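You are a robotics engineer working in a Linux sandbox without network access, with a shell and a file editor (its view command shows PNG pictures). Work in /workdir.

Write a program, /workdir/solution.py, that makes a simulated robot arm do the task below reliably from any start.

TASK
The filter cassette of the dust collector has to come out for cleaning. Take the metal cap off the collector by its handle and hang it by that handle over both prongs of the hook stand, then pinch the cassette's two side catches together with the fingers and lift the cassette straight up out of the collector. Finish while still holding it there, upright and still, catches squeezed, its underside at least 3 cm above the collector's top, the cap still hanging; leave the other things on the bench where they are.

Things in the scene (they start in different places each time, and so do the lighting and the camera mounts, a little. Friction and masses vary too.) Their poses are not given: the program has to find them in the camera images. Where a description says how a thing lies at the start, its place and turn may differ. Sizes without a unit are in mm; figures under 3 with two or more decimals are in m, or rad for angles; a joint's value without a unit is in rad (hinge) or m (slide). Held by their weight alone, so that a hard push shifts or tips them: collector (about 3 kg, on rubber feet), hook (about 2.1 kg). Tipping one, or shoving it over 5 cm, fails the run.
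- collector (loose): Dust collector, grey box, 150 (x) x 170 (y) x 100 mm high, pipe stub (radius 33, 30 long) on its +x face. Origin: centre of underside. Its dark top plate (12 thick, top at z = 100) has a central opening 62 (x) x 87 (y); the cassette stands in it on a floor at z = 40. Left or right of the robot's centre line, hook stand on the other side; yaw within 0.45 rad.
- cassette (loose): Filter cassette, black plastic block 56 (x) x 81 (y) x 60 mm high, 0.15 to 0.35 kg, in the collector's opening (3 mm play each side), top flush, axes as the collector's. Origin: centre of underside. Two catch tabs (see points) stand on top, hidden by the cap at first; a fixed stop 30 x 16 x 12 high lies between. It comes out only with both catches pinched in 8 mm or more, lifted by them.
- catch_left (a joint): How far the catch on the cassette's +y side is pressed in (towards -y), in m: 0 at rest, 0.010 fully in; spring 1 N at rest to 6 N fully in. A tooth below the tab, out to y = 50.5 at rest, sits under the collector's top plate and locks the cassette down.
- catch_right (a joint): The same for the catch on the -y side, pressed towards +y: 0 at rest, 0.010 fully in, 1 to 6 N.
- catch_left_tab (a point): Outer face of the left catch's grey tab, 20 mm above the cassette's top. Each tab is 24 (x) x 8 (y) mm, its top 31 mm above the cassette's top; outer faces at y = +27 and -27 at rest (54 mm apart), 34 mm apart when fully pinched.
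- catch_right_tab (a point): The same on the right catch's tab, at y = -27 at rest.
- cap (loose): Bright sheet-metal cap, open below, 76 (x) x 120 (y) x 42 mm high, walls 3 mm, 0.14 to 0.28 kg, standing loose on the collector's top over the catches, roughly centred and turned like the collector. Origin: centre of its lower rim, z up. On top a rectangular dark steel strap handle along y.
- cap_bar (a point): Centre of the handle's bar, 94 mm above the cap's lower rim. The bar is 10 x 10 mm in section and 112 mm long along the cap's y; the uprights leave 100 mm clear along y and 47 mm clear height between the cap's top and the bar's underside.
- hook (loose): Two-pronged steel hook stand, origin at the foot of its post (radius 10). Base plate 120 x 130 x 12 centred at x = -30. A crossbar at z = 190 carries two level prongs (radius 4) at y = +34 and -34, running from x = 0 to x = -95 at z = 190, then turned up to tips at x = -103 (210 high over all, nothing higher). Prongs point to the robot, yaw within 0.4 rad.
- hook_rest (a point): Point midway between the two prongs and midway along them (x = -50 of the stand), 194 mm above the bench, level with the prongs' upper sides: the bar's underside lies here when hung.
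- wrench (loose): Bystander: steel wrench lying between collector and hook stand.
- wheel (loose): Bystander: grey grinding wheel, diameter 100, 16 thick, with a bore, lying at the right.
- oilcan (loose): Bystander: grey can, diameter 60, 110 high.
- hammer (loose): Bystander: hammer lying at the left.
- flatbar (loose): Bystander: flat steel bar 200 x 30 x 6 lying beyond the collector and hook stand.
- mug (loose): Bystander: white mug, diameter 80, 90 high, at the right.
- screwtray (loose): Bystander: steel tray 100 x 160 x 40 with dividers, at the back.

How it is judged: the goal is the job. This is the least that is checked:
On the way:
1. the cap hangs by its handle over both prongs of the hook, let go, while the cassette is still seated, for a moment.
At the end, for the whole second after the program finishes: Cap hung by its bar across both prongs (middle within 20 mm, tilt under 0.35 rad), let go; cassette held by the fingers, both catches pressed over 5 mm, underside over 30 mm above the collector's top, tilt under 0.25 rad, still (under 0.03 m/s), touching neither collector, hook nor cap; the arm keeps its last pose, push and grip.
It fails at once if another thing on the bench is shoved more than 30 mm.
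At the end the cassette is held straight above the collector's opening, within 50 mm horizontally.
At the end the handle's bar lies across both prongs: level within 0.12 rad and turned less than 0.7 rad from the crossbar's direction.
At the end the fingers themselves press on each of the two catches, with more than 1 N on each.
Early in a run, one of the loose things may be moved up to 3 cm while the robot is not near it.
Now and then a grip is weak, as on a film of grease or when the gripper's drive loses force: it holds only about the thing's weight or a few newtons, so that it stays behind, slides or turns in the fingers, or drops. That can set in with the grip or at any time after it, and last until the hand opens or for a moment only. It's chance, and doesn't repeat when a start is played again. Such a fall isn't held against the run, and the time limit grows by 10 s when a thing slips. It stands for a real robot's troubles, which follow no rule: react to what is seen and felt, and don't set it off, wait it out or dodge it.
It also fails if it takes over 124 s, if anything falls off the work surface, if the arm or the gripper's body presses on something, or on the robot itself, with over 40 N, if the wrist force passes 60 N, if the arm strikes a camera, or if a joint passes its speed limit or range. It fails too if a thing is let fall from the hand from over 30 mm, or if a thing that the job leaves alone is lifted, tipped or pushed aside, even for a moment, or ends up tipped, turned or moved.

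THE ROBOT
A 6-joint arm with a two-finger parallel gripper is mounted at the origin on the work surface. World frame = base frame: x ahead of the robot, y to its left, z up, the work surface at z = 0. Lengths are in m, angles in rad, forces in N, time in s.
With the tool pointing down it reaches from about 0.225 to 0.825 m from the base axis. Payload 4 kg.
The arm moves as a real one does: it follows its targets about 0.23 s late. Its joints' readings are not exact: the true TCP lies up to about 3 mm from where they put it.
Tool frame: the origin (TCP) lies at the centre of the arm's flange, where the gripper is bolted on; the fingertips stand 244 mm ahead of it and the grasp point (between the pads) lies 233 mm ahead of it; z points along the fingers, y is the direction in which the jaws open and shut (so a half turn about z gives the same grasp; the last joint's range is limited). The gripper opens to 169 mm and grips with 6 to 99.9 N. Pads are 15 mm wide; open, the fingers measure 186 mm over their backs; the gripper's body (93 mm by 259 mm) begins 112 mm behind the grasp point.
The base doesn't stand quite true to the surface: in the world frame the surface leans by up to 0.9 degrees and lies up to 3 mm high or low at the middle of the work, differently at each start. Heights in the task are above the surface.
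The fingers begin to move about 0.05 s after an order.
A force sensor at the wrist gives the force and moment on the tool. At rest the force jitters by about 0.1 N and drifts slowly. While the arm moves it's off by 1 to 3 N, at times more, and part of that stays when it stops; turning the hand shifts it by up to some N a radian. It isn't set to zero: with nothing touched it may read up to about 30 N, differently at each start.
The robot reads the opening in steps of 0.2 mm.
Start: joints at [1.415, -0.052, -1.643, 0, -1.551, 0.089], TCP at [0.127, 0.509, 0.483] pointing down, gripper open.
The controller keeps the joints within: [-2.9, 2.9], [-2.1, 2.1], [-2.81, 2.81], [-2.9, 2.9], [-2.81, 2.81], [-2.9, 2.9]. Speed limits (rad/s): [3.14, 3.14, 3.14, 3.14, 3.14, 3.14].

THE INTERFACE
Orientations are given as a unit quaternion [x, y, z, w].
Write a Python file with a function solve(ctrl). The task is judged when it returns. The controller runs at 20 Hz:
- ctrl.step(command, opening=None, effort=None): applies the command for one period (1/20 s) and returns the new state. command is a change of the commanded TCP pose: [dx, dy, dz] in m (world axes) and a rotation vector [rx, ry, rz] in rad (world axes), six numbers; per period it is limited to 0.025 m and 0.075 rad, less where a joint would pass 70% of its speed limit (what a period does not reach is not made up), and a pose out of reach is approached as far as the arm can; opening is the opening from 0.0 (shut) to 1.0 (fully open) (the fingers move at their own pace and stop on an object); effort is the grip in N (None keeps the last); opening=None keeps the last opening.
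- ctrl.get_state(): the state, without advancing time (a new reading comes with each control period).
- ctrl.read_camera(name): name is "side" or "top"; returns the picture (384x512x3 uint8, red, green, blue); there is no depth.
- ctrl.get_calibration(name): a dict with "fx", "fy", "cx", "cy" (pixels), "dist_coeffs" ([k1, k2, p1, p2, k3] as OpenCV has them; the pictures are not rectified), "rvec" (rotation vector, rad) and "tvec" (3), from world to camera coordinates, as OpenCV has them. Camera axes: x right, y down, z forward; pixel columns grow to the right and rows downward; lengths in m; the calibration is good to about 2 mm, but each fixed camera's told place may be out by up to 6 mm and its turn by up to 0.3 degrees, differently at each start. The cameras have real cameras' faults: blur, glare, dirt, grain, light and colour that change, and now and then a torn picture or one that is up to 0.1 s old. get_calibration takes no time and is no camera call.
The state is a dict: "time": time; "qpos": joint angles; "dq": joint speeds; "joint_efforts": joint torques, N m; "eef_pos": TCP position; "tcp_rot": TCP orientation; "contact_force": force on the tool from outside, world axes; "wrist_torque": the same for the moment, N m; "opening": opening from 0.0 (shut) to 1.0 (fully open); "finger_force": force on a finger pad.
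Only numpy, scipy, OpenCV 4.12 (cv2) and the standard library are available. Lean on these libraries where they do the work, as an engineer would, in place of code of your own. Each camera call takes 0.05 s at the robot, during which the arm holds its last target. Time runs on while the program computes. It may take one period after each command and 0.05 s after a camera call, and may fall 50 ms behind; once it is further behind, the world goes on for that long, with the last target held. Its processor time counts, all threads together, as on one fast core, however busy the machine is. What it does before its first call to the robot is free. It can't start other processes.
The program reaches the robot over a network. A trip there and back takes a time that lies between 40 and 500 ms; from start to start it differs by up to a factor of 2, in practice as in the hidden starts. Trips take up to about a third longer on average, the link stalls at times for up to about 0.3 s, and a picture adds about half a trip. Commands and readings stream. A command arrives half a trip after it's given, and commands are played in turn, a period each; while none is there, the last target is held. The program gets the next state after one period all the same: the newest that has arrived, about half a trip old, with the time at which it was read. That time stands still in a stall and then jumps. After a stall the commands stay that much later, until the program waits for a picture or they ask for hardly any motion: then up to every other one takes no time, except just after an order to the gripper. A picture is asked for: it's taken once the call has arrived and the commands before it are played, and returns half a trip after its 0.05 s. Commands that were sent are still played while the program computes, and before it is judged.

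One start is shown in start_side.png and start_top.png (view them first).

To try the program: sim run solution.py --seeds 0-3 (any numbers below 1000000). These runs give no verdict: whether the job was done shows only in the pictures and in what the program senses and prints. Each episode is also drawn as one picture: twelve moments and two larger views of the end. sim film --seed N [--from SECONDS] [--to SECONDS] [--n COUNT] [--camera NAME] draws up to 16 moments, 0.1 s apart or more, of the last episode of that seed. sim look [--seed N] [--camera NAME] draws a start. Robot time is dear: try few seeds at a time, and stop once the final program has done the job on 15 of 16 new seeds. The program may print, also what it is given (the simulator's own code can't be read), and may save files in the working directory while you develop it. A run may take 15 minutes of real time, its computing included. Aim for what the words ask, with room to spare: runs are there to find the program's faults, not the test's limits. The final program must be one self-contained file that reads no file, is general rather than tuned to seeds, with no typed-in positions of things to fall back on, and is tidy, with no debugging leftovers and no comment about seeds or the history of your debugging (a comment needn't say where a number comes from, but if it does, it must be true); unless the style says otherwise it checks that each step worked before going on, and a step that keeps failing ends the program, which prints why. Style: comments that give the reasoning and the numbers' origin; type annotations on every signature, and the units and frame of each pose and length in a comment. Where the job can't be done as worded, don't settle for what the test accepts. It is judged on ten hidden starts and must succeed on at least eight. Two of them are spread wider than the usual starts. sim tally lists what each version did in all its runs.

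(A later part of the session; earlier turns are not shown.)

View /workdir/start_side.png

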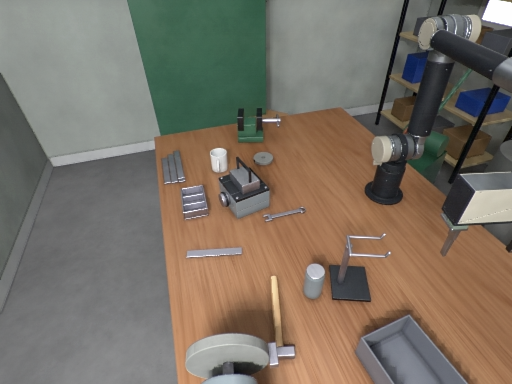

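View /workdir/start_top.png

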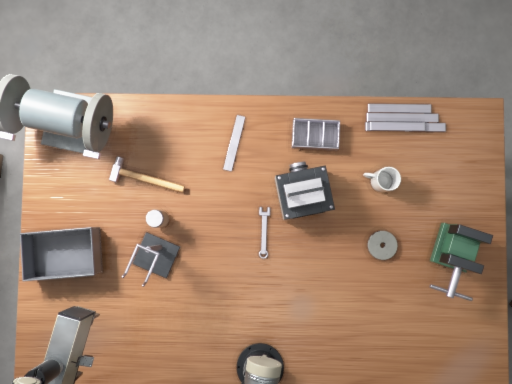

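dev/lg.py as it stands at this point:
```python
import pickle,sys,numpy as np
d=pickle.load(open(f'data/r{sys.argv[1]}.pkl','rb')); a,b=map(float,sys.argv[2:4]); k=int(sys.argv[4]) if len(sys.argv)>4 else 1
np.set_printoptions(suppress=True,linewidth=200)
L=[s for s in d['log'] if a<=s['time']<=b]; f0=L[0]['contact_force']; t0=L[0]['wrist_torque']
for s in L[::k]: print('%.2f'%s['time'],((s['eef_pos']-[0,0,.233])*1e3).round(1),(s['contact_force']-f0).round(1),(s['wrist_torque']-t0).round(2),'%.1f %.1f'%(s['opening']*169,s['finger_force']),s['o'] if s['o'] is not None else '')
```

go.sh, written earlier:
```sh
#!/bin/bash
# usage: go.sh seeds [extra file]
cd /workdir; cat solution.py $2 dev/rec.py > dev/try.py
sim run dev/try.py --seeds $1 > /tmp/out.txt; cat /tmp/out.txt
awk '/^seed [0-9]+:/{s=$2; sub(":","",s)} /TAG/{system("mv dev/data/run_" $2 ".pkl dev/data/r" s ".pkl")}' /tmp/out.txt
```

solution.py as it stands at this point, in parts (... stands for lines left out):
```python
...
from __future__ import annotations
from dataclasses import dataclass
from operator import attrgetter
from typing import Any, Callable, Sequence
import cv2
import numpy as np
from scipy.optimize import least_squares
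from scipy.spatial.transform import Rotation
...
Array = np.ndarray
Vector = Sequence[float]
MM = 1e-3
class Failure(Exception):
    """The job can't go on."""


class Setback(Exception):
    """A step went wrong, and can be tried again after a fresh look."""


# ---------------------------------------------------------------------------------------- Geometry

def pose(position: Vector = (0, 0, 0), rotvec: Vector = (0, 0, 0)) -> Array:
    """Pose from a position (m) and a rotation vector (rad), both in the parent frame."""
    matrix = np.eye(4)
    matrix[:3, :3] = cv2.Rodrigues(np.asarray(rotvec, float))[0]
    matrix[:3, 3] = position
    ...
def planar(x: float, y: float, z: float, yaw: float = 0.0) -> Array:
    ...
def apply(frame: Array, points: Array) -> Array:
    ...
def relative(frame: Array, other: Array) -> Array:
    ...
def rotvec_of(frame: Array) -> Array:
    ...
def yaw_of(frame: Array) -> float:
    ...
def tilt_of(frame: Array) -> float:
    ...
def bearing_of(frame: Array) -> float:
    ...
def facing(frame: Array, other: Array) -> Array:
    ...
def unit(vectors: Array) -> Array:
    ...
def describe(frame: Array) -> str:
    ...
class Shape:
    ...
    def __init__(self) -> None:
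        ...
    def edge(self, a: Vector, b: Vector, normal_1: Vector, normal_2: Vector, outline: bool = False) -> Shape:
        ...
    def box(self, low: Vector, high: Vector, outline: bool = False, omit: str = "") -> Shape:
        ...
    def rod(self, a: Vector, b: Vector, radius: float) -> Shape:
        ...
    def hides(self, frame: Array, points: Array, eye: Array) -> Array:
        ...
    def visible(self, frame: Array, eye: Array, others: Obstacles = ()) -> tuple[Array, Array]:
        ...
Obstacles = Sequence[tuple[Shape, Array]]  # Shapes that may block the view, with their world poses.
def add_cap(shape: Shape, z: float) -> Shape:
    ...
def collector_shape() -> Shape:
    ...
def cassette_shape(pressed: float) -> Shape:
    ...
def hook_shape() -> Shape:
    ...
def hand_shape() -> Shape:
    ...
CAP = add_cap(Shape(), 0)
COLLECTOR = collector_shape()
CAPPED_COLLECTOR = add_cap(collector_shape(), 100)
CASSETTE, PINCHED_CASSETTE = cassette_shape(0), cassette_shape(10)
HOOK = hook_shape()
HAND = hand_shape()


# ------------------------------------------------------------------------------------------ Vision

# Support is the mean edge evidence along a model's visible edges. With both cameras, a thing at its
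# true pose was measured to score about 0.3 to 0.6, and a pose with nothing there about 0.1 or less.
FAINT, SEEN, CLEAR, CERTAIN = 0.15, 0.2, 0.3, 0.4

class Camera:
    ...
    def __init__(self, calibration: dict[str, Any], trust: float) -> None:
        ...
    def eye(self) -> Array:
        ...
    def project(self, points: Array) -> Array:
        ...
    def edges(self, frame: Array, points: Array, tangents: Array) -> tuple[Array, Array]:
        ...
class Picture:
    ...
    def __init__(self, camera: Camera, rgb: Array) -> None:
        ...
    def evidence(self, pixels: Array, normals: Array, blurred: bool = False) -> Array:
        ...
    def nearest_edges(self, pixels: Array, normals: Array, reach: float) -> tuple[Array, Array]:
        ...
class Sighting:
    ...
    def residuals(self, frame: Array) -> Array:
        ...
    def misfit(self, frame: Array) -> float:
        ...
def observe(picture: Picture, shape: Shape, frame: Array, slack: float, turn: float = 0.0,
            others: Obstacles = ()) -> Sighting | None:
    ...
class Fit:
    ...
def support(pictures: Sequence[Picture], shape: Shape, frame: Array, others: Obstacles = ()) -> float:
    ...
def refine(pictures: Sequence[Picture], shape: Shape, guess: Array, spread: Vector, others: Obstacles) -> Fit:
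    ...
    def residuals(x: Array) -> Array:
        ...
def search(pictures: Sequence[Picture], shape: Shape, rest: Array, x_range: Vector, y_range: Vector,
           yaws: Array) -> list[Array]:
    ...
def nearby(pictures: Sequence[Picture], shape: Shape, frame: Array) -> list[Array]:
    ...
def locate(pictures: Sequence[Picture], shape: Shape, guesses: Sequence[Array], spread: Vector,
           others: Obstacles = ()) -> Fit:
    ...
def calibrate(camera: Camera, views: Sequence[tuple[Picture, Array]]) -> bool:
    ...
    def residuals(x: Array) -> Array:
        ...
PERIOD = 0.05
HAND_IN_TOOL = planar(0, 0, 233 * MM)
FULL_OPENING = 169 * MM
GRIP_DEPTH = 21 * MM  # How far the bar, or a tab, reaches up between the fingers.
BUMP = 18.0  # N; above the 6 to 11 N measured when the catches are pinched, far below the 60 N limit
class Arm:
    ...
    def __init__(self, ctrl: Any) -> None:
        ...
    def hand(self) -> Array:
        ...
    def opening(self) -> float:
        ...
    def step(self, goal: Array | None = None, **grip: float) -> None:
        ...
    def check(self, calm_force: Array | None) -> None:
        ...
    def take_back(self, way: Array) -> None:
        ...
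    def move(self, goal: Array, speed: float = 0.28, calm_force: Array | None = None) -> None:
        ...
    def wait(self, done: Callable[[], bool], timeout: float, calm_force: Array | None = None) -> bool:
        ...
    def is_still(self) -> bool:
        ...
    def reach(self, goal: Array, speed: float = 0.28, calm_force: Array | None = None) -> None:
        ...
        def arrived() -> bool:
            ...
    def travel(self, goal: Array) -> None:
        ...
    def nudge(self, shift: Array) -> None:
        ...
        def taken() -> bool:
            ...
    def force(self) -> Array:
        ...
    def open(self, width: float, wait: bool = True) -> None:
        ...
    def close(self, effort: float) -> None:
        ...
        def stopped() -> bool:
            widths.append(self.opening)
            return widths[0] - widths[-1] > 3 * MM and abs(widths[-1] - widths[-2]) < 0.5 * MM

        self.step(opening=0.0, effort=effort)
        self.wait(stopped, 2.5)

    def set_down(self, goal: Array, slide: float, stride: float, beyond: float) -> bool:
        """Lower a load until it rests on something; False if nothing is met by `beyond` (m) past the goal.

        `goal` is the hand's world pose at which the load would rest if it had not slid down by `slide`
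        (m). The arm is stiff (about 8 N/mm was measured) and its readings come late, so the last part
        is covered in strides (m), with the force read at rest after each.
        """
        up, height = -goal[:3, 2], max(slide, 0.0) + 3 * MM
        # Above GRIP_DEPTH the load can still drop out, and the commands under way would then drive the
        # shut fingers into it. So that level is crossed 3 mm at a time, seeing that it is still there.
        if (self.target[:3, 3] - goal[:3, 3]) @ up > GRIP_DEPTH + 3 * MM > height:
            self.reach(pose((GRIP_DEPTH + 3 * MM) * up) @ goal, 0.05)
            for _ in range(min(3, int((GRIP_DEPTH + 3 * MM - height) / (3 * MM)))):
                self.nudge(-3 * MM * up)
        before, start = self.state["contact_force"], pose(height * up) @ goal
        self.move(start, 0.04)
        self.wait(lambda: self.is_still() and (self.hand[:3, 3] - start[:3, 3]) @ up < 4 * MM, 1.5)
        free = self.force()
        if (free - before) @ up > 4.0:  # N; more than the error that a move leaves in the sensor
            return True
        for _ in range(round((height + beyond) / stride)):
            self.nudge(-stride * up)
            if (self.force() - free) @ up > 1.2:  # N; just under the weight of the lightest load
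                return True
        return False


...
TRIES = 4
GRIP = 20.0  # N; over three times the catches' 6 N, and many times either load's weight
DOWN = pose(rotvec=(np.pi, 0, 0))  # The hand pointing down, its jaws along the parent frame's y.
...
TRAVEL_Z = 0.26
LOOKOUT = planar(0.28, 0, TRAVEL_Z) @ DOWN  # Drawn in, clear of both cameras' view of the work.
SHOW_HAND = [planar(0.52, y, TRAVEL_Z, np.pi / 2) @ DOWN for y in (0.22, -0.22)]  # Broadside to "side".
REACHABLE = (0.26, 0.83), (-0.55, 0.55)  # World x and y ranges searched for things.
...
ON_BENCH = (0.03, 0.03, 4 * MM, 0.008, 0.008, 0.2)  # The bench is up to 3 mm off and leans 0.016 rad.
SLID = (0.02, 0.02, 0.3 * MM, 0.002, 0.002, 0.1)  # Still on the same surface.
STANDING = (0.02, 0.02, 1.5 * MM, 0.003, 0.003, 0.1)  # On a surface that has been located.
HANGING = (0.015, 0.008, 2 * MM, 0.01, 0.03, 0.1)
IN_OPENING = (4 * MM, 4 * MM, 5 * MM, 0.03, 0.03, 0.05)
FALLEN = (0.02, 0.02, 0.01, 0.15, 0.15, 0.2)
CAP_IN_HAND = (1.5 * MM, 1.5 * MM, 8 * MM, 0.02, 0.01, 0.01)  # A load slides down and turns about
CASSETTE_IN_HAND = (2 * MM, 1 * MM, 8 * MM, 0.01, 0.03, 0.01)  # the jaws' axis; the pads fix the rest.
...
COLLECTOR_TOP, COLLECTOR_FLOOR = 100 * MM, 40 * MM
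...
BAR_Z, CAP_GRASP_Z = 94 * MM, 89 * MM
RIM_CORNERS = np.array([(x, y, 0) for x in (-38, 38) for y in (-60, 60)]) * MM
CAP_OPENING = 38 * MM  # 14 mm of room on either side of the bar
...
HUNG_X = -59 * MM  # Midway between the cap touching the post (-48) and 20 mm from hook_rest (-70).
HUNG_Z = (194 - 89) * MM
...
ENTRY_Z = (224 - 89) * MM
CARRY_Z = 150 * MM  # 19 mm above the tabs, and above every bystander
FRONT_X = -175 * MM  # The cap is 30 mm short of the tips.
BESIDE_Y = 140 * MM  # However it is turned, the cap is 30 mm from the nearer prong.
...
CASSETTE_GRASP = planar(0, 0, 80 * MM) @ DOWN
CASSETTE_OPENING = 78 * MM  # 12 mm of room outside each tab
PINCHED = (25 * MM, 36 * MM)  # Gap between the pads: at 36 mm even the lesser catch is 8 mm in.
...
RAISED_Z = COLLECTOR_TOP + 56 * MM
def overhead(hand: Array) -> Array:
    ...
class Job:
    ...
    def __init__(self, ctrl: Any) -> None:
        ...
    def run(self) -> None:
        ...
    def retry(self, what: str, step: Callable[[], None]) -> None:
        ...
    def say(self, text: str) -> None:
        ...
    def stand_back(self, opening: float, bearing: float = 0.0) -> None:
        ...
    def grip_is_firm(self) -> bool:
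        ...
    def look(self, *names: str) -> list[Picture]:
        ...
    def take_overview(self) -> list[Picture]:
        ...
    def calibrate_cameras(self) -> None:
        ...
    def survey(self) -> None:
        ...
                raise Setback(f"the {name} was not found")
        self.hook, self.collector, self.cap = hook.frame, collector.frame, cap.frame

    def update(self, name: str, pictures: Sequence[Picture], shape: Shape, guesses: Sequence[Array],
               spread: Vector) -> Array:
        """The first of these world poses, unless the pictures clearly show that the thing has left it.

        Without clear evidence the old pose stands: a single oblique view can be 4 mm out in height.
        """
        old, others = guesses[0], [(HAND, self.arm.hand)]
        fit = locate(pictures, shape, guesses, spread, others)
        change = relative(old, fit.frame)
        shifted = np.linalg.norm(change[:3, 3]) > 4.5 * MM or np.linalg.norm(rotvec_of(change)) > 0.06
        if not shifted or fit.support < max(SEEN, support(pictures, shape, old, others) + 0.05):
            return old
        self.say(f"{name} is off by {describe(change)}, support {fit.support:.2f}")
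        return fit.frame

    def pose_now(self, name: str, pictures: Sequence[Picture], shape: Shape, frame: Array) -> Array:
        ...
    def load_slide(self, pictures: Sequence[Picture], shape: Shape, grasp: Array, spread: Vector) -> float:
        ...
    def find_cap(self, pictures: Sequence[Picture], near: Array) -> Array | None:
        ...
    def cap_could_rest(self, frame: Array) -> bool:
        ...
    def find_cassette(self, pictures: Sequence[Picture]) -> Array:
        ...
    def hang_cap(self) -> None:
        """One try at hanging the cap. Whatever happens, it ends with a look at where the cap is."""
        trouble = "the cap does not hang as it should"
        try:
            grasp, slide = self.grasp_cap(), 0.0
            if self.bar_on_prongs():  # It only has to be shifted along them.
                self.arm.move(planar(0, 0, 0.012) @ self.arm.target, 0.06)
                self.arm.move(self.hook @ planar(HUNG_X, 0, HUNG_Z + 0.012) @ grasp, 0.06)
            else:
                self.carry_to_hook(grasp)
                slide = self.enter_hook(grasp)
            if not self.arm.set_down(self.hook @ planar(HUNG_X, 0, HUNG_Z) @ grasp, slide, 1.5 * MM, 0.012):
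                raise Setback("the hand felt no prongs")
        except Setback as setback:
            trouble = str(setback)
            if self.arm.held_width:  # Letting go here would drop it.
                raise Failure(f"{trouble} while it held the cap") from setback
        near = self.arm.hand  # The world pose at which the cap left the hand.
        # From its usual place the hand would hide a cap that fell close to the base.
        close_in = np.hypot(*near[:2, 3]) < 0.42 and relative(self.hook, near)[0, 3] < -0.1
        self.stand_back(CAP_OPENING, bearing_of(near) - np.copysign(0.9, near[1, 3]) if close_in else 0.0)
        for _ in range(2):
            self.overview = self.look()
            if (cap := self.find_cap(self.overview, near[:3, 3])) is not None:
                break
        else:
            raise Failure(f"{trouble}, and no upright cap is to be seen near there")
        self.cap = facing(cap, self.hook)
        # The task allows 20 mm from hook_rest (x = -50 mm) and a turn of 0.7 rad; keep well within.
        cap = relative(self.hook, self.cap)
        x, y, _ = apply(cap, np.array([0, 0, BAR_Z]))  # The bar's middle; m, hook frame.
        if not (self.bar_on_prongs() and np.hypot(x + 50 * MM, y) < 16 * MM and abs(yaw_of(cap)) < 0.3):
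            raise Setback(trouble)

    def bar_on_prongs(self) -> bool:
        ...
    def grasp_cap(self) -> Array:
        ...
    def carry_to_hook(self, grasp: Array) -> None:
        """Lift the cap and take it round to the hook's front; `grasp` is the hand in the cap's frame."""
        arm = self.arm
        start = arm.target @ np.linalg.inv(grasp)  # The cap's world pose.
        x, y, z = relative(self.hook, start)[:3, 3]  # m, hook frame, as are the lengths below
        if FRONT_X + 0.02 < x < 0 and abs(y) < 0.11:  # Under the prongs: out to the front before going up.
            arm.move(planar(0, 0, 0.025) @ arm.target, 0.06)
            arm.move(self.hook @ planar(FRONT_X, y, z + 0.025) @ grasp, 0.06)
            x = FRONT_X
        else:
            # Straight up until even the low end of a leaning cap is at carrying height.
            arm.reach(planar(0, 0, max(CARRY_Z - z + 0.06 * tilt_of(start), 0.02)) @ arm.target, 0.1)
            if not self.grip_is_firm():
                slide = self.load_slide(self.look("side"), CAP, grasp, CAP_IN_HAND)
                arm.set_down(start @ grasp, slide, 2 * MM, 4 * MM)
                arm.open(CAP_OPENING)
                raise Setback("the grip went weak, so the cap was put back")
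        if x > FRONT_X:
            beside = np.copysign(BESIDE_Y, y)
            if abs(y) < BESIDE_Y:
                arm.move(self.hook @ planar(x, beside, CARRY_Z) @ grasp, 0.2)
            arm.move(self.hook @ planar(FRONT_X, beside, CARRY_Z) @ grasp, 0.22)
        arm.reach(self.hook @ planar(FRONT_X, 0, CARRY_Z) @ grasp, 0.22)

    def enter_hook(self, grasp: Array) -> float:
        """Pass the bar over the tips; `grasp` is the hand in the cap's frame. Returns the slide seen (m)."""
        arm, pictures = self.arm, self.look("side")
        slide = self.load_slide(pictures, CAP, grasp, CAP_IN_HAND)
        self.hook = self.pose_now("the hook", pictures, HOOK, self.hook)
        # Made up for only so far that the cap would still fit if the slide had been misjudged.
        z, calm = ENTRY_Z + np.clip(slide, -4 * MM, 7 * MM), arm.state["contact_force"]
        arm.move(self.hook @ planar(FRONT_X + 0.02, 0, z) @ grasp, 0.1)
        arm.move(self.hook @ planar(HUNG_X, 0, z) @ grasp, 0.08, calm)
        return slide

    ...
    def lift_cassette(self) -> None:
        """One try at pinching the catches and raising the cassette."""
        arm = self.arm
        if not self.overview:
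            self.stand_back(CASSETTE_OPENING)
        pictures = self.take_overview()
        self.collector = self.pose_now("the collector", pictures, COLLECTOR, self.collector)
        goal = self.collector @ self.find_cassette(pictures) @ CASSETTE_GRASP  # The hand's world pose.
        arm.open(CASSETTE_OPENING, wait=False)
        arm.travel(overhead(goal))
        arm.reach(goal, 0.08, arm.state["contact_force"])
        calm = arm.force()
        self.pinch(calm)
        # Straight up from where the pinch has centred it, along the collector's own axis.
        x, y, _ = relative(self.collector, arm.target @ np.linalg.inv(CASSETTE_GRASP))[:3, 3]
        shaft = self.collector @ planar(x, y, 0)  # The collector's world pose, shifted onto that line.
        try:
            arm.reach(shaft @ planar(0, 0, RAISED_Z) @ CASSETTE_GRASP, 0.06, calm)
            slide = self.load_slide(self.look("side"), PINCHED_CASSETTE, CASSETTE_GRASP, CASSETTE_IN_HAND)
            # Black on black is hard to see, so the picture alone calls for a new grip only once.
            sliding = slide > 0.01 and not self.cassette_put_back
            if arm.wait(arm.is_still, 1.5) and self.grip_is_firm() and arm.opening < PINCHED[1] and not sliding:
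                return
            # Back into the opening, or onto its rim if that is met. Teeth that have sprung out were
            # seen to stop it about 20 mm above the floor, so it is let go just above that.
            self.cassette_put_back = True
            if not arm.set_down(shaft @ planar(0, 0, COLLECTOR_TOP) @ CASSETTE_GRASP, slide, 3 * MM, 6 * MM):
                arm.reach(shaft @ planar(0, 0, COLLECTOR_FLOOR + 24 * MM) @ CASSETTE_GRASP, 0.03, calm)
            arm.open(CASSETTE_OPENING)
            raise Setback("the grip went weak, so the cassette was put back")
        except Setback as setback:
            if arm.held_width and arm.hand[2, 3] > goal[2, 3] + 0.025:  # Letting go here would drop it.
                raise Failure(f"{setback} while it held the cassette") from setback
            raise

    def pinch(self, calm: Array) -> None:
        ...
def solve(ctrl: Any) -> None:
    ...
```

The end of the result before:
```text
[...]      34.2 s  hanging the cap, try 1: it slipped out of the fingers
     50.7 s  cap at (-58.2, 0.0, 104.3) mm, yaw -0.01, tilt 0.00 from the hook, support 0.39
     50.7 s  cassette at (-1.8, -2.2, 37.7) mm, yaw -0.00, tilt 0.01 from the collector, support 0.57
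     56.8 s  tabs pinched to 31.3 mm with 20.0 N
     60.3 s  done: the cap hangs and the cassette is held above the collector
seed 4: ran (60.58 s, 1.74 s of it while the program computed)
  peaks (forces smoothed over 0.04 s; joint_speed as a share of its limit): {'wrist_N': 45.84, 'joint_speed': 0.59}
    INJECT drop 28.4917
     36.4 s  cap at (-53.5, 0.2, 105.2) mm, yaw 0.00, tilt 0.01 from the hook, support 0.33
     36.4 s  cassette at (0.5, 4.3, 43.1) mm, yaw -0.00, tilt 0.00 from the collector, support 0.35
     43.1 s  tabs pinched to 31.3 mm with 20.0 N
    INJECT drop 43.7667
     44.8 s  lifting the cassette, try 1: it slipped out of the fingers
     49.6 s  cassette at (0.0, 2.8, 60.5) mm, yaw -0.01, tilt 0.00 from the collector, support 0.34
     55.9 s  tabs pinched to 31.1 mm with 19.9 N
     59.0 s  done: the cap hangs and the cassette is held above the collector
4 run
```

```bash
cd /workdir/dev; python3 lg.py 4 26.6 31 2; echo; python3 lg.py 1 17.8 19.8 1
```

```text
26.63 [ 488.8 -245.1  222.9] [0. 0. 0.] [0. 0. 0.] 9.8 20.0 
26.74 [ 488.7 -245.1  222.1] [-0.1  0.1 -0.1] [ 0.    0.02 -0.01] 9.8 20.0 
26.83 [ 488.6 -245.   221.7] [-0.2  0.2  0. ] [0.02 0.03 0.  ] 9.8 20.0 
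26.93 [ 488.6 -245.   221.5] [-0.4  0.3  0.1] [ 0.01  0.01 -0.01] 9.8 20.0 
27.04 [ 488.6 -245.   221.4] [-0.3  0.2  0. ] [ 0.01  0.02 -0.01] 9.8 20.0 
27.13 [ 488.6 -245.   221.3] [-0.3  0.3  0.1] [ 0.02  0.02 -0.01] 9.8 20.0 
27.23 [ 488.6 -245.   221.3] [-0.2  0.3  0.2] [ 0.01  0.02 -0.  ] 9.8 20.0 
27.34 [ 488.6 -245.   221.2] [-0.1  0.2  0.3] [0.01 0.01 0.  ] 9.8 20.0 
27.44 [ 488.6 -245.   220.5] [-0.3  0.2  0.1] [ 0.01  0.02 -0.  ] 9.8 20.0 
27.52 [ 488.6 -245.   219.5] [-0.2 -0.1  0.1] [0.   0.01 0.01] 9.8 20.0 
27.63 [ 488.6 -245.   218.6] [-0.2 -0.2  0.1] [-0.  0. -0.] 9.8 20.0 
27.73 [ 488.6 -245.   218.4] [ 0.  -0.1  0.1] [-0.  0. -0.] 9.8 20.0 
27.84 [ 488.6 -245.   218.3] [-0.1 -0.2  0.2] [-0. -0.  0.] 9.8 20.0 
27.93 [ 488.6 -245.   218.3] [-0.  -0.1  0.1] [ 0.    0.01 -0.  ] 9.8 20.0 
28.02 [ 488.6 -245.   218.2] [-0.  -0.1  0.1] [0.   0.01 0.02] 9.8 20.0 
28.13 [ 488.6 -245.   218.2] [-0.  -0.2  0.1] [ 0.    0.01 -0.  ] 9.8 20.0 
28.22 [ 488.6 -245.   218.2] [-0.  -0.1  0.1] [-0.    0.01  0.  ] 9.8 20.0 
28.34 [ 488.6 -245.   217.7] [ 0.1 -0.6  0.6] [-0.01  0.01  0.  ] 9.8 20.0 
28.43 [ 488.6 -245.   216.4] [ 0.2 -0.2  0.5] [-0.02  0.   -0.  ] 9.8 20.0 
28.53 [ 488.6 -245.   215.6] [ 0.  -0.3 -0. ] [-0.01  0.    0.01] 9.8 20.0 0.08284023668639053
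28.64 [ 488.6 -245.   215.4] [-0.1 -0.5  0.4] [-0.01  0.    0.  ] 9.8 20.0 
28.74 [ 488.6 -245.   215.3] [ 0.  -0.6  0.2] [-0.02  0.    0.  ] 9.8 20.0 
28.84 [ 488.6 -245.   215.3] [-0.  -0.4  0.3] [-0.01  0.01 -0.  ] 9.8 20.0 
28.94 [ 488.6 -245.   215.3] [-0.2 -0.3  2.5] [-0.    0.01  0.  ] 12.3 0.0 
29.04 [ 488.6 -245.   215.3] [-0.1 -0.1  1.7] [0.01 0.01 0.01] 13.7 0.0 
29.14 [ 488.6 -245.   215.3] [0.1 0.1 1.7] [-0.  0. -0.] 13.9 0.0 
29.24 [ 488.7 -245.   214.9] [ 0.1 -0.3  1.4] [ 0.    0.   -0.01] 13.9 0.0 
29.34 [ 488.6 -245.   214.2] [-0.9  0.2  7.8] [ 0.12  0.25 -0.  ] 9.4 20.0 
29.44 [ 488.6 -245.   214.2] [-1.4  1.  10.4] [0.26 0.42 0.  ] 9.4 20.0 
29.53 [ 488.6 -245.   214.2] [-1.9  1.  11.2] [0.3  0.49 0.01] 9.4 20.0 
29.64 [ 488.6 -245.   214.2] [-2.   1.  11.4] [0.32 0.54 0.  ] 9.4 20.0 
29.73 [ 488.6 -245.   214.1] [-2.1  1.  11.5] [0.33 0.54 0.01] 9.4 20.0 
29.84 [ 488.6 -245.   214.1] [-2.1  1.  11.7] [0.33 0.54 0.01] 9.4 20.0 
29.93 [ 488.6 -245.   214.2] [-2.1  1.  11.6] [0.33 0.56 0.01] 9.4 20.0 
30.04 [ 488.6 -244.9  214. ] [-3.4  2.  19.8] [0.64 0.9  0.  ] 9.4 20.1 
30.13 [ 488.6 -244.4  213.7] [-6.8  3.8 33.4] [ 1.01  1.69 -0.01] 9.4 20.2 
30.24 [ 488.3 -243.7  213.5] [-8.8  6.7 44.1] [ 1.69  2.39 -0.01] 9.4 20.4 
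30.33 [ 487.9 -243.5  213.5] [-8.6  6.7 42.7] [ 1.6   2.28 -0.  ] 9.4 20.4 
30.43 [ 487.6 -243.3  213.4] [-8.9  6.9 45. ] [ 1.74  2.39 -0.01] 9.4 20.5 
30.54 [ 487.6 -243.3  213.4] [-8.9  6.9 45.4] [ 1.71  2.29 -0.01] 9.4 20.5 
30.64 [ 487.6 -243.3  213.4] [-9.   7.2 45.6] [ 1.73  2.31 -0.01] 9.4 20.5 
30.73 [ 487.6 -243.3  213.4] [-9.   7.2 45.8] [ 1.73  2.32 -0.02] 9.4 20.5 
30.84 [ 487.6 -243.3  213.4] [-9.   7.1 45.8] [ 1.74  2.33 -0.01] 9.4 20.5 
30.94 [ 487.6 -243.3  213.4] [-9.   7.1 45.7] [ 1.73  2.33 -0.01] 9.4 20.5 

17.86 [ 468.9 -140.8  193.7] [0. 0. 0.] [0. 0. 0.] 38.0 0.0 
17.90 [ 468.9 -140.8  193.2] [-0.4  0.  -0.2] [ 0.01 -0.    0.01] 38.0 0.0 
17.96 [ 468.9 -140.8  192.7] [-0.7 -0.1 -0.4] [-0.01 -0.    0.01] 38.0 0.0 
18.01 [ 468.9 -140.8  192.5] [-0.8 -0.2 -0.3] [ 0.01 -0.   -0.01] 38.0 0.0 
18.06 [ 468.9 -140.8  192.3] [-0.6 -0.1 -0.2] [-0.01  0.    0.  ] 38.0 0.0 
18.08 [ 468.9 -140.8  192.3] [-0.7 -0.3 -0.2] [ 0.   -0.01 -0.01] 38.0 0.0 
18.16 [ 468.9 -140.8  192.2] [-0.7 -0.4 -0.1] [-0.    0.01  0.  ] 38.0 0.0 
18.21 [ 468.9 -140.8  192.1] [-0.7 -0.3 -0.2] [0.   0.01 0.  ] 38.0 0.0 0.0
18.26 [ 468.9 -140.8  192.1] [-0.6 -0.4 -0.1] [-0.   -0.    0.01] 38.0 0.0 
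18.31 [ 468.9 -140.8  192. ] [-0.6 -0.5 -0.1] [ 0.01 -0.01  0.01] 38.0 0.0 
18.36 [ 468.9 -140.8  192. ] [-0.7 -0.4 -0.1] [-0.    0.01 -0.  ] 38.0 0.0 
18.41 [ 468.9 -140.8  192. ] [-0.7 -0.5 -0. ] [-0.   -0.01 -0.  ] 38.0 0.0 
18.46 [ 468.9 -140.8  192. ] [-0.8 -0.6  0.1] [-0.01 -0.    0.  ] 38.0 0.0 
18.50 [ 468.9 -140.8  192. ] [-0.8 -0.5  0. ] [-0.01 -0.    0.01] 38.0 0.0 
18.55 [ 468.9 -140.8  192. ] [-0.8 -0.4  0. ] [-0.   -0.01  0.01] 35.1 0.0 
18.60 [ 468.9 -140.8  191.9] [-0.8 -0.4 -0. ] [ 0.   -0.   -0.01] 26.1 0.0 
18.66 [ 468.9 -140.8  192. ] [-0.7 -0.4  0. ] [-0.01 -0.01 -0.  ] 12.5 0.0 
18.71 [ 469.1 -140.8  191.8] [-0.1 -1.5 -2.7] [-0.09  0.02  0.  ] 9.8 20.0 
18.75 [ 469.2 -140.7  191.7] [-0.4 -0.6 -1. ] [-0.03 -0.03  0.01] 9.8 20.0 
18.81 [ 469.2 -140.7  191.7] [-0.3 -0.5 -1.2] [-0.01 -0.04 -0.01] 9.8 20.0 
18.85 [ 469.2 -140.7  191.7] [-0.2 -0.5 -1. ] [-0.01 -0.04  0.  ] 9.8 20.0 
18.91 [ 469.2 -140.7  191.7] [-0.3 -0.8 -0.4] [-0.01 -0.04 -0.  ] 10.0 8.8 
18.96 [ 469.2 -140.7  191.8] [-0.2 -0.8 -0.5] [-0.02 -0.04  0.01] 10.0 8.0 
19.00 [ 469.2 -140.7  191.7] [-0.3 -0.7 -0.5] [-0.02 -0.03 -0.01] 10.0 7.9 
19.06 [ 469.2 -140.7  191.7] [-0.4 -0.7 -0.5] [-0.02 -0.03  0.  ] 10.0 7.9 
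19.11 [ 469.2 -140.7  191.8] [-0.4 -0.8 -0.5] [-0.02 -0.04  0.01] 10.0 7.9 
19.16 [ 469.2 -140.7  191.7] [-0.4 -0.8 -0.5] [-0.02 -0.04 -0.01] 10.0 7.9 
19.21 [ 469.2 -140.7  191.7] [-0.4 -0.7 -0.5] [-0.   -0.04  0.01] 10.0 7.9 
19.26 [ 469.2 -140.7  191.7] [-0.4 -0.9 -0.5] [-0.01 -0.04  0.01] 10.0 7.9 
19.31 [ 469.2 -140.7  191.8] [-0.2 -0.8 -0.5] [-0.02 -0.03  0.  ] 10.0 7.9 
19.36 [ 469.2 -140.7  191.7] [-0.3 -0.7 -0.5] [-0.02 -0.04 -0.01] 10.0 7.9 
19.41 [ 469.1 -140.7  192.2] [ 0.5 -1.4 -3. ] [-0.07 -0.11  0.01] 10.0 7.9 
19.46 [ 469.  -140.6  194.4] [-0.2 -0.9 -2.1] [ 0.01 -0.05  0.01] 10.0 7.9 
19.51 [ 469.  -140.6  198.3] [-0.4  0.  -2.4] [-0.01 -0.01  0.  ] 10.0 7.9 
19.54 [ 469.1 -140.7  201.7] [-0.8 -1.2 -2.4] [ 0.02 -0.04  0.  ] 10.0 7.9 
19.60 [ 469.1 -140.7  208.8] [-0.9 -0.8 -0.9] [-0.02 -0.03 -0.  ] 9.6 7.7 
19.65 [ 469.  -140.7  215.5] [-2.1 -0.  -0.1] [ 0.06  0.04 -0.01] 3.9 0.0 
19.71 [ 469.1 -140.8  223.1] [-1.1 -1.5  0.4] [-0.03 -0.01  0.01] 1.2 0.0 
19.76 [ 469.1 -140.8  228.9] [ 0.  -0.9  0.7] [-0.01 -0.01  0.  ] 0.4 0.0 0.22485207100591714
```

```bash
cd /workdir; python3 - <<'E'
s=open('solution.py').read()
def rep(a,b):
    global s
    assert s.count(a)==1,(s.count(a),a); s=s.replace(a,b)
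a=s.index("    def set_down("); b=s.index("# ----------------------------------------------------------------------------------------"+"----- Job")
s=s[:a]+'''    def set_down(self, goal: Array, beyond: float) -> bool:
        """Lower a load until it rests on something; False if nothing is met by `beyond` (m) past the goal.

        `goal` is the hand's world pose at which the load should rest. It may have slid down by up to
        GRIP_DEPTH, or drop out under the fingertips. The arm is stiff (about 8 N/mm was measured) and
        its readings come late, so all that way is covered in strides, with the force read at rest.
        """
        up = -goal[:3, 2]
        height = min((self.target[:3, 3] - goal[:3, 3]) @ up, GRIP_DEPTH + 3 * MM)  # m above the goal
        self.reach(pose(height * up) @ goal, 0.05)
        free = self.force()
        while height > -beyond:
            stride = 3 * MM if height > 5 * MM else 1.5 * MM  # Gentler where the touch is expected.
            self.nudge(-stride * up)
            height -= stride
            if (self.state["contact_force"] - free) @ up > 1.2:  # N; just under the lightest load's weight
                return True
        return False


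'''+s[b:]
rep("grasp, slide = self.grasp_cap(), 0.0","grasp = self.grasp_cap()")
rep('''                self.arm.move(planar(0, 0, 0.012) @ self.arm.target, 0.06)
                self.arm.move(self.hook @ planar(HUNG_X, 0, HUNG_Z + 0.012) @ grasp, 0.06)
''','''                self.arm.move(planar(0, 0, 0.012) @ self.arm.target, 0.06)
''')
rep("                slide = self.enter_hook(grasp)\n","                self.enter_hook(grasp)\n")
rep("@ grasp, slide, 1.5 * MM, 0.012):","@ grasp, 0.012):")
rep('''                slide = self.load_slide(self.look("side"), CAP, grasp, CAP_IN_HAND)
                arm.set_down(start @ grasp, slide, 2 * MM, 4 * MM)
''','''                arm.set_down(start @ grasp, 4 * MM)
''')
rep('''    def enter_hook(self, grasp: Array) -> float:
        """Pass the bar over the tips; `grasp` is the hand in the cap's frame. Returns the slide seen (m)."""''','''    def enter_hook(self, grasp: Array) -> None:
        """Look again, and pass the bar over the tips; `grasp` is the hand in the cap's frame."""''')
rep("@ grasp, 0.08, calm)\n        return slide\n","@ grasp, 0.08, calm)\n")
rep("@ CASSETTE_GRASP, slide, 3 * MM, 6 * MM):","@ CASSETTE_GRASP, 6 * MM):")
rep("        # Made up for only so far that the cap would still fit if the slide had been misjudged.\n","        # A slide is made up for only so far that the cap would still fit if it had been misjudged.\n")
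open('solution.py','w').write(s)
E
echo "{'56862':[('drop','enter',4.9)],'82744':[('weak',1,1.1),('weak',3,1.8)],'09547':[('drop','enter',4.4)],'93365':[('drop','enter',1.45)]}" > dev/plan.txt; dev/go.sh 0,1,3,4 dev/inject.py | grep -v -e printed -e TAG -e drawn -e " at (.*tilt [0-9.]*, support"
```

```text
seed 0: ran (65.42 s, 1.41 s of it while the program computed)
  peaks (forces smoothed over 0.04 s; joint_speed as a share of its limit): {'wrist_N': 18.43, 'joint_speed': 0.54}
    INJECT drop 29.1583
     35.4 s  cap at (-70.4, 2.0, 106.5) mm, yaw -0.00, tilt 0.04 from the hook, support 0.33
     35.4 s  hanging the cap, try 1: the cap does not hang as it should
     39.0 s  the cap is off by (-1.6, 6.5, -0.0) mm, yaw 0.01, tilt 0.00, support 0.29
     54.2 s  cap at (-59.1, -6.9, 105.4) mm, yaw -0.01, tilt 0.00 from the hook, support 0.41
     54.2 s  cassette at (1.1, 2.3, 40.8) mm, yaw -0.01, tilt 0.00 from the collector, support 0.39
     60.2 s  tabs pinched to 31.3 mm with 20.0 N
     63.7 s  done: the cap hangs and the cassette is held above the collector
seed 1: ran (95.46 s, 1.43 s of it while the program computed)
  peaks (forces smoothed over 0.04 s; joint_speed as a share of its limit): {'wrist_N': 8.36, 'joint_speed': 0.55}
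    INJECT weak 19.0667
     32.3 s  cap at (45.7, -457.0, 99.2) mm, yaw 0.43, tilt 0.01 from the hook, support 0.52
     32.3 s  hanging the cap, try 1: the grip went weak, so the cap was put back
     38.7 s  the grip on the bar is weak; gripping again
    INJECT weak 41.1083
     56.9 s  cap at (47.4, -456.8, 98.9) mm, yaw 0.42, tilt 0.01 from the hook, support 0.52
     56.9 s  hanging the cap, try 2: the grip went weak, so the cap was put back
     84.6 s  cap at (-58.9, 0.1, 104.8) mm, yaw -0.01, tilt 0.00 from the hook, support 0.40
     84.6 s  cassette at (-1.3, -2.2, 39.3) mm, yaw -0.01, tilt 0.02 from the collector, support 0.36
     90.6 s  tabs pinched to 31.3 mm with 20.0 N
     93.9 s  done: the cap hangs and the cassette is held above the collector
seed 3: ran (60.97 s, 1.47 s of it while the program computed)
  peaks (forces smoothed over 0.04 s; joint_speed as a share of its limit): {'wrist_N': 9.3, 'joint_speed': 0.54}
    INJECT drop 25.7417
     31.8 s  cap at (-68.6, -0.8, 105.0) mm, yaw -0.02, tilt 0.01 from the hook, support 0.41
     31.8 s  hanging the cap, try 1: it slipped out of the fingers
     49.6 s  cap at (-58.3, 0.4, 103.9) mm, yaw -0.00, tilt 0.00 from the hook, support 0.38
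     49.6 s  cassette at (-1.8, -2.2, 37.6) mm, yaw -0.00, tilt 0.01 from the collector, support 0.56
     55.8 s  tabs pinched to 31.3 mm with 20.0 N
     59.3 s  done: the cap hangs and the cassette is held above the collector
seed 4: ran (45.86 s, 1.4 s of it while the program computed)
  peaks (forces smoothed over 0.04 s; joint_speed as a share of its limit): {'wrist_N': 10.74, 'joint_speed': 0.59}
    INJECT drop 28.3083
     34.2 s  cap at (-55.5, 1.2, 105.3) mm, yaw -0.01, tilt 0.01 from the hook, support 0.33
     34.2 s  cassette at (0.5, 4.4, 43.3) mm, yaw -0.00, tilt 0.00 from the collector, support 0.36
     40.8 s  tabs pinched to 31.3 mm with 20.0 N
     44.2 s  done: the cap hangs and the cassette is held above the collector
4 run
```

```bash
cd /workdir; python3 - <<'E'
s=open('solution.py').read()
def rep(a,b):
    global s
    assert s.count(a)==1,(s.count(a),a); s=s.replace(a,b)
rep("a single oblique view can be 4 mm out in height.","the side view alone was seen to be up to 7 mm out.")
rep("        shifted = np.linalg.norm(change[:3, 3]) > 4.5 * MM or np.linalg.norm(rotvec_of(change)) > 0.06\n",
"        scatter = 8 * MM if len(pictures) == 1 else 3 * MM\n        shifted = np.linalg.norm(change[:3, 3]) > scatter or np.linalg.norm(rotvec_of(change)) > 0.08\n")
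rep("ENTRY_Z + np.clip(slide, -4 * MM, 7 * MM)","ENTRY_Z + np.clip(slide, 0, 7 * MM)")
open('solution.py','w').write(s)
E
python3 - <<'E'
import ast
t=ast.parse(open('/workdir/solution.py').read())
for n in ast.walk(t):
    if isinstance(n,ast.FunctionDef):
        a=[x.arg for x in n.args.args+n.args.kwonlyargs+[v for v in (n.args.vararg,n.args.kwarg) if v] if x.annotation is None and x.arg!='self']
        if a or n.returns is None: print(n.name,a)
names={n.id for n in ast.walk(t) if isinstance(n,ast.Name) and isinstance(n.ctx,ast.Load)}|{n.attr for n in ast.walk(t) if isinstance(n,ast.Attribute)}
print([n.name for n in ast.walk(t) if isinstance(n,(ast.FunctionDef,ast.ClassDef)) and n.name not in names and n.name[0]!='_'],[n.id for n in ast.walk(t) if isinstance(n,ast.Name) and isinstance(n.ctx,ast.Store) and n.id not in names])
E
grep -n -i "dbg\|seed" solution.py; sed -n 1,30p solution.py; sed -n 218,226p solution.py; sed -n 345,600p solution.py
```

```text
[] ['_', '_', '_', '_', '_', '_', '_', '_', '_']
"""Hang the dust collector's cap on the hook stand, then lift the filter cassette out by its catches.

The told camera poses may be out by over 1 cm at the bench, while the handle clears the prongs by
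about 1 cm. So the cameras are first fitted to pictures of the robot's own hand, which ties them to
the arm's readings. Things are then found by matching their known edges, which needs no colour
threshold and so copes with glare and changing light. Every grip is watched; after a slip the hand
backs off, finds the thing again and starts that step anew.

Lengths are in m, angles in rad, forces in N and times in s, unless a comment says mm or px. A pose
is a 4 x 4 matrix, in the world frame unless a comment names another. A thing's frame is the one in
the task. The hand frame has the tool's axes and its origin at the grasp point.
"""
from __future__ import annotations

from dataclasses import dataclass
from operator import attrgetter
from typing import Any, Callable, Sequence

import cv2
import numpy as np
from scipy.optimize import least_squares
from scipy.spatial.transform import Rotation

cv2.setNumThreads(1)  # All threads' time is charged, so more of them gain nothing.

Array = np.ndarray
Vector = Sequence[float]
MM = 1e-3




# ------------------------------------------------------------------------------------------ Vision

# Support is the mean edge evidence along a model's visible edges. With both cameras, a thing at its
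# true pose was measured to score about 0.3 to 0.6, and a pose with nothing there about 0.1 or less.
FAINT, SEEN, CLEAR, CERTAIN = 0.15, 0.2, 0.3, 0.4


        pixels = pixels + motions @ amounts
    return Sighting(camera, points, found, normals, np.sqrt(weights))


@dataclass
class Fit:
    """A thing's world pose and the pictures' support for it."""

    frame: Array
    support: float


def support(pictures: Sequence[Picture], shape: Shape, frame: Array, others: Obstacles = ()) -> float:
    """The pictures' support for a shape at this world pose."""
    scores = []
    for picture in pictures:
        points, tangents = shape.visible(frame, picture.camera.eye, others)
        if len(points):
            pixels, normals = picture.camera.edges(frame, points, tangents)
            scores.extend(picture.evidence(pixels[:, None], normals).ravel())
    return float(np.sum(scores)) / max(len(scores), 40)  # A few samples prove little.


def refine(pictures: Sequence[Picture], shape: Shape, guess: Array, spread: Vector, others: Obstacles) -> Fit:
    """Fit a world pose near `guess`; `spread` is how far it may be out (3 x m, 3 x rad, its own frame)."""
    spread, offset, frame = np.asarray(spread), np.zeros(6), guess
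    seen: list[Sighting] = []

    def residuals(x: Array) -> Array:
        moved = guess @ pose(x[:3], x[3:])
        return np.concatenate([x / spread] + [s.camera.trust * s.residuals(moved) for s in seen])

    for slack, turn in ((3.5, min(spread[5], 0.075)), (1.0, 0.0)):
        seen = [s for picture in pictures if (s := observe(picture, shape, frame, slack, turn, others))]
        offset = least_squares(residuals, offset, x_scale=spread, method="lm", max_nfev=30).x
        frame = guess @ pose(offset[:3], offset[3:])
    return Fit(frame, support(pictures, shape, frame, others))


def search(pictures: Sequence[Picture], shape: Shape, rest: Array, x_range: Vector, y_range: Vector,
           yaws: Array) -> list[Array]:
    """Likely world poses, best first, of a shape slid (m) and turned (rad) from the world pose `rest`."""
    xs, ys = (np.arange(*span, 8 * MM) for span in (x_range, y_range))
    frames, merits = [], []
    # Within a tile of under 0.3 m the same edges show, in nearly the same directions.
    for tile_x in np.array_split(xs, -(-len(xs) // 36)):
        for tile_y in np.array_split(ys, -(-len(ys) // 36)):
            grid = np.stack(np.meshgrid(tile_x, tile_y, [0.0]), -1).reshape(-1, 3)
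            middle = grid.mean(0)
            for yaw in yaws:
                frame, scores = planar(*middle, yaw) @ rest, np.zeros(len(grid))
                for picture in pictures:
                    camera = picture.camera
                    points, tangents = (rows[::2] for rows in shape.visible(frame, camera.eye))
                    rays = (apply(camera.from_world @ frame, points) @ camera.matrix.T).astype(np.float32)
                    slides = ((grid - middle) @ (camera.matrix @ camera.from_world[:3, :3]).T).astype(np.float32)
                    u, v, depth = (rays[:, k, None] + slides[:, k] for k in range(3))
                    normals = camera.edges(frame, points, tangents)[1]
                    scores += picture.evidence(cv2.merge([u / depth, v / depth]), normals, True).mean(0)
                frames.append(planar(*grid[scores.argmax()], yaw) @ rest)
                merits.append(scores.max())
    return [frames[k] for k in np.argsort(merits)[::-1]]


def nearby(pictures: Sequence[Picture], shape: Shape, frame: Array) -> list[Array]:
    """Guesses at the world pose of a thing that was at `frame` and may have been slid by 3 cm."""
    x, y = frame[:2, 3]
    return [frame] + search(pictures, shape, planar(-x, -y, 0) @ frame, (x - 0.04, x + 0.041),
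                            (y - 0.04, y + 0.041), np.linspace(-0.2, 0.2, 7))[:2]


def locate(pictures: Sequence[Picture], shape: Shape, guesses: Sequence[Array], spread: Vector,
           others: Obstacles = ()) -> Fit:
    """The best of the fits that start from these world poses, each good to about 3 px and 0.05 rad."""
    fits = [refine(pictures, shape, guess, spread, others) for guess in guesses]
    return max(fits, key=attrgetter("support"))


def calibrate(camera: Camera, views: Sequence[tuple[Picture, Array]]) -> bool:
    """Correct a camera's pose from pictures of the hand at known world poses; True if two agree."""
    spread = np.repeat([4 * MM, 0.003], 3)  # m and rad: about 0.6 of the stated 6 mm and 0.3 degrees
    seen: list[tuple[Sighting, Array]] = []

    def residuals(x: Array) -> Array:
        camera.from_world = pose(x[:3], x[3:]) @ camera.told
        return np.concatenate([x / spread] + [sighting.residuals(hand) for sighting, hand in seen])

    camera.from_world = camera.told
    for slack in (7.0, 1.5):  # px; the stated errors add up to about 6 px at the hand
        seen = [(s, hand) for picture, hand in views if (s := observe(picture, HAND, hand, slack))]
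        while True:
            residuals(least_squares(residuals, np.zeros(6), x_scale=spread, method="lm").x)
            misfits = [sighting.misfit(hand) for sighting, hand in seen]
            if max(misfits, default=0) < 0.9:  # px; sound pictures gave up to 0.6
                break
            del seen[int(np.argmax(misfits))]
    return len(seen) >= 2


# --------------------------------------------------------------------------------------------- Arm

PERIOD = 0.05
HAND_IN_TOOL = planar(0, 0, 233 * MM)
FULL_OPENING = 169 * MM
GRIP_DEPTH = 21 * MM  # How far the bar, or a tab, reaches up between the fingers.
BUMP = 18.0  # N; above the 6 to 11 N measured when the catches are pinched, far below the 60 N limit


class Arm:
    """Straight moves of the hand, and waits that allow for the link's delay."""

    def __init__(self, ctrl: Any) -> None:
        self.ctrl = ctrl
        self.state = ctrl.get_state()
        self.target = self.hand  # The commanded world pose of the hand.
        self.held_width = 0.0  # m; while a thing is carried, a smaller opening means it is lost.

    @property
    def hand(self) -> Array:
        """The hand's world pose as last read."""
        return pose(self.state["eef_pos"], Rotation.from_quat(self.state["tcp_rot"]).as_rotvec()) @ HAND_IN_TOOL

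    @property
    def opening(self) -> float:
        """The gap between the pads (m)."""
        return self.state["opening"] * FULL_OPENING

    def step(self, goal: Array | None = None, **grip: float) -> None:
        """One period, towards the hand's world pose `goal` or holding still."""
        goal = self.target if goal is None else goal
        old, new = (frame @ np.linalg.inv(HAND_IN_TOOL) for frame in (self.target, goal))
        self.target = goal
        self.state = self.ctrl.step(np.r_[new[:3, 3] - old[:3, 3], rotvec_of(new @ np.linalg.inv(old))], **grip)

    def check(self, calm_force: Array | None) -> None:
        """Raise a setback if the load is gone, or the force is far from `calm_force` (world, N)."""
        lead = self.target[:3, 3] - self.hand[:3, 3]  # World, m: the way that the hand has yet to go.
        if self.opening < self.held_width:
            self.held_width = 0.0
            self.take_back(np.array([0, 0, min(lead[2], 0)]))  # Don't follow the load down.
            raise Setback("it slipped out of the fingers")
        if calm_force is not None and np.linalg.norm(self.state["contact_force"] - calm_force) > BUMP:
            self.take_back(lead)
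            raise Setback("the hand ran into something")

    def take_back(self, way: Array) -> None:
        """Undo this much of the target's way (world, m) and 3 mm more, nearly as fast as is allowed."""
        way = way + 3 * MM * unit(way)
        count = int(np.linalg.norm(way) / 0.02) + 1
        for _ in range(count):
            self.step(pose(-way / count) @ self.target)

    def move(self, goal: Array, speed: float = 0.28, calm_force: Array | None = None) -> None:
        """Send the hand straight to a world pose, at up to this mean speed (m/s)."""
        start = self.target
        shift, turn = goal[:3, 3] - start[:3, 3], rotvec_of(relative(start, goal))
        distance, angle = np.linalg.norm(shift), np.linalg.norm(turn)
        # A cosine ramp peaks at 1.57 times its mean: under the controller's 0.5 m/s and 1.5 rad/s.
        # The square roots keep the accelerations to about 1 m/s^2 and 6 rad/s^2.
        duration = max(distance / speed, 2.2 * np.sqrt(distance), angle / 0.85, 0.9 * np.sqrt(angle), PERIOD)
        count = int(np.ceil(duration / PERIOD))
        for u in (1 - np.cos(np.pi * np.arange(1, count + 1) / count)) / 2:
            self.step(pose(u * shift) @ start @ pose(rotvec=u * turn))
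            self.check(calm_force)

    def wait(self, done: Callable[[], bool], timeout: float, calm_force: Array | None = None) -> bool:
        """Hold until `done` is true of three readings running; False if the time (s) runs out first."""
        streak, deadline = 0, self.state["time"] + timeout
        while streak < 3 and self.state["time"] < deadline:
            before = self.state["time"]
            self.step()
            self.check(calm_force)
            if self.state["time"] > before:  # In a stall the same reading comes again.
                streak = streak + 1 if done() else 0
        return streak == 3

    def is_still(self) -> bool:
        """Whether the hand moves at less than about 5 mm/s."""
        return bool(np.abs(self.state["dq"]).max() < 0.008)

    def reach(self, goal: Array, speed: float = 0.28, calm_force: Array | None = None) -> None:
        """Move to a world pose and come to rest there."""
        def arrived() -> bool:
            return self.is_still() and np.linalg.norm(self.hand[:3, 3] - goal[:3, 3]) < 4 * MM

        self.move(goal, speed, calm_force)
        if not self.wait(arrived, 2.5, calm_force):
            self.target = self.hand
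            raise Setback("the hand did not get to its goal")

    def travel(self, goal: Array) -> None:
        """Reach a world pose in free space, then count on from the reading, so that no offset builds up."""
        self.reach(goal)
        self.target = self.hand

    def nudge(self, shift: Array) -> None:
        """Shift the hand by a few mm (world, m) and wait until that has taken effect."""
        start, force = self.hand[:3, 3], self.state["contact_force"]

        def taken() -> bool:
            moved = (self.hand[:3, 3] - start) @ shift > 0.4 * shift @ shift
            return self.is_still() and (moved or np.linalg.norm(self.state["contact_force"] - force) > 2)

        self.move(pose(shift) @ self.target)
        self.wait(taken, 1.5)

    def force(self) -> Array:
        """The wrist force (world, N, with the sensor's offset), averaged over three periods."""
        readings = []
        for _ in range(3):
            self.step()
            readings.append(self.state["contact_force"])
        return np.mean(readings, axis=0)

    def open(self, width: float, wait: bool = True) -> None:
        """Let go, and set the gap between the pads (m)."""
        self.held_width = 0.0
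        self.step(opening=width / FULL_OPENING)
        if wait and not self.wait(lambda: abs(self.opening - width) < 2 * MM, 3.0):
            raise Setback("the fingers did not open")

    def close(self, effort: float) -> None:
        """Close with this grip (N) and wait until the fingers have stopped."""
        widths = [self.opening]

        def stopped() -> bool:
            widths.append(self.opening)
            return widths[0] - widths[-1] > 3 * MM and abs(widths[-1] - widths[-2]) < 0.5 * MM

        self.step(opening=0.0, effort=effort)
        self.wait(stopped, 2.5)

    def set_down(self, goal: Array, beyond: float) -> bool:
        """Lower a load until it rests on something; False if nothing is met by `beyond` (m) past the goal.

        `goal` is the hand's world pose at which the load should rest. It may have slid down by up to
        GRIP_DEPTH, or drop out under the fingertips. The arm is stiff (about 8 N/mm was measured) and
        its readings come late, so all that way is covered in strides, with the force read at rest.
        """
        up = -goal[:3, 2]
        height = min((self.target[:3, 3] - goal[:3, 3]) @ up, GRIP_DEPTH + 3 * MM)  # m above the goal
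        self.reach(pose(height * up) @ goal, 0.05)
        free = self.force()
        while height > -beyond:
            stride = 3 * MM if height > 5 * MM else 1.5 * MM  # Gentler where the touch is expected.
            self.nudge(-stride * up)
            height -= stride
            if (self.state["contact_force"] - free) @ up > 1.2:  # N; just under the lightest load's weight
                return True
        return False


# --------------------------------------------------------------------------------------------- Job

TRIES = 4
GRIP = 20.0  # N; over three times the catches' 6 N, and many times either load's weight
```

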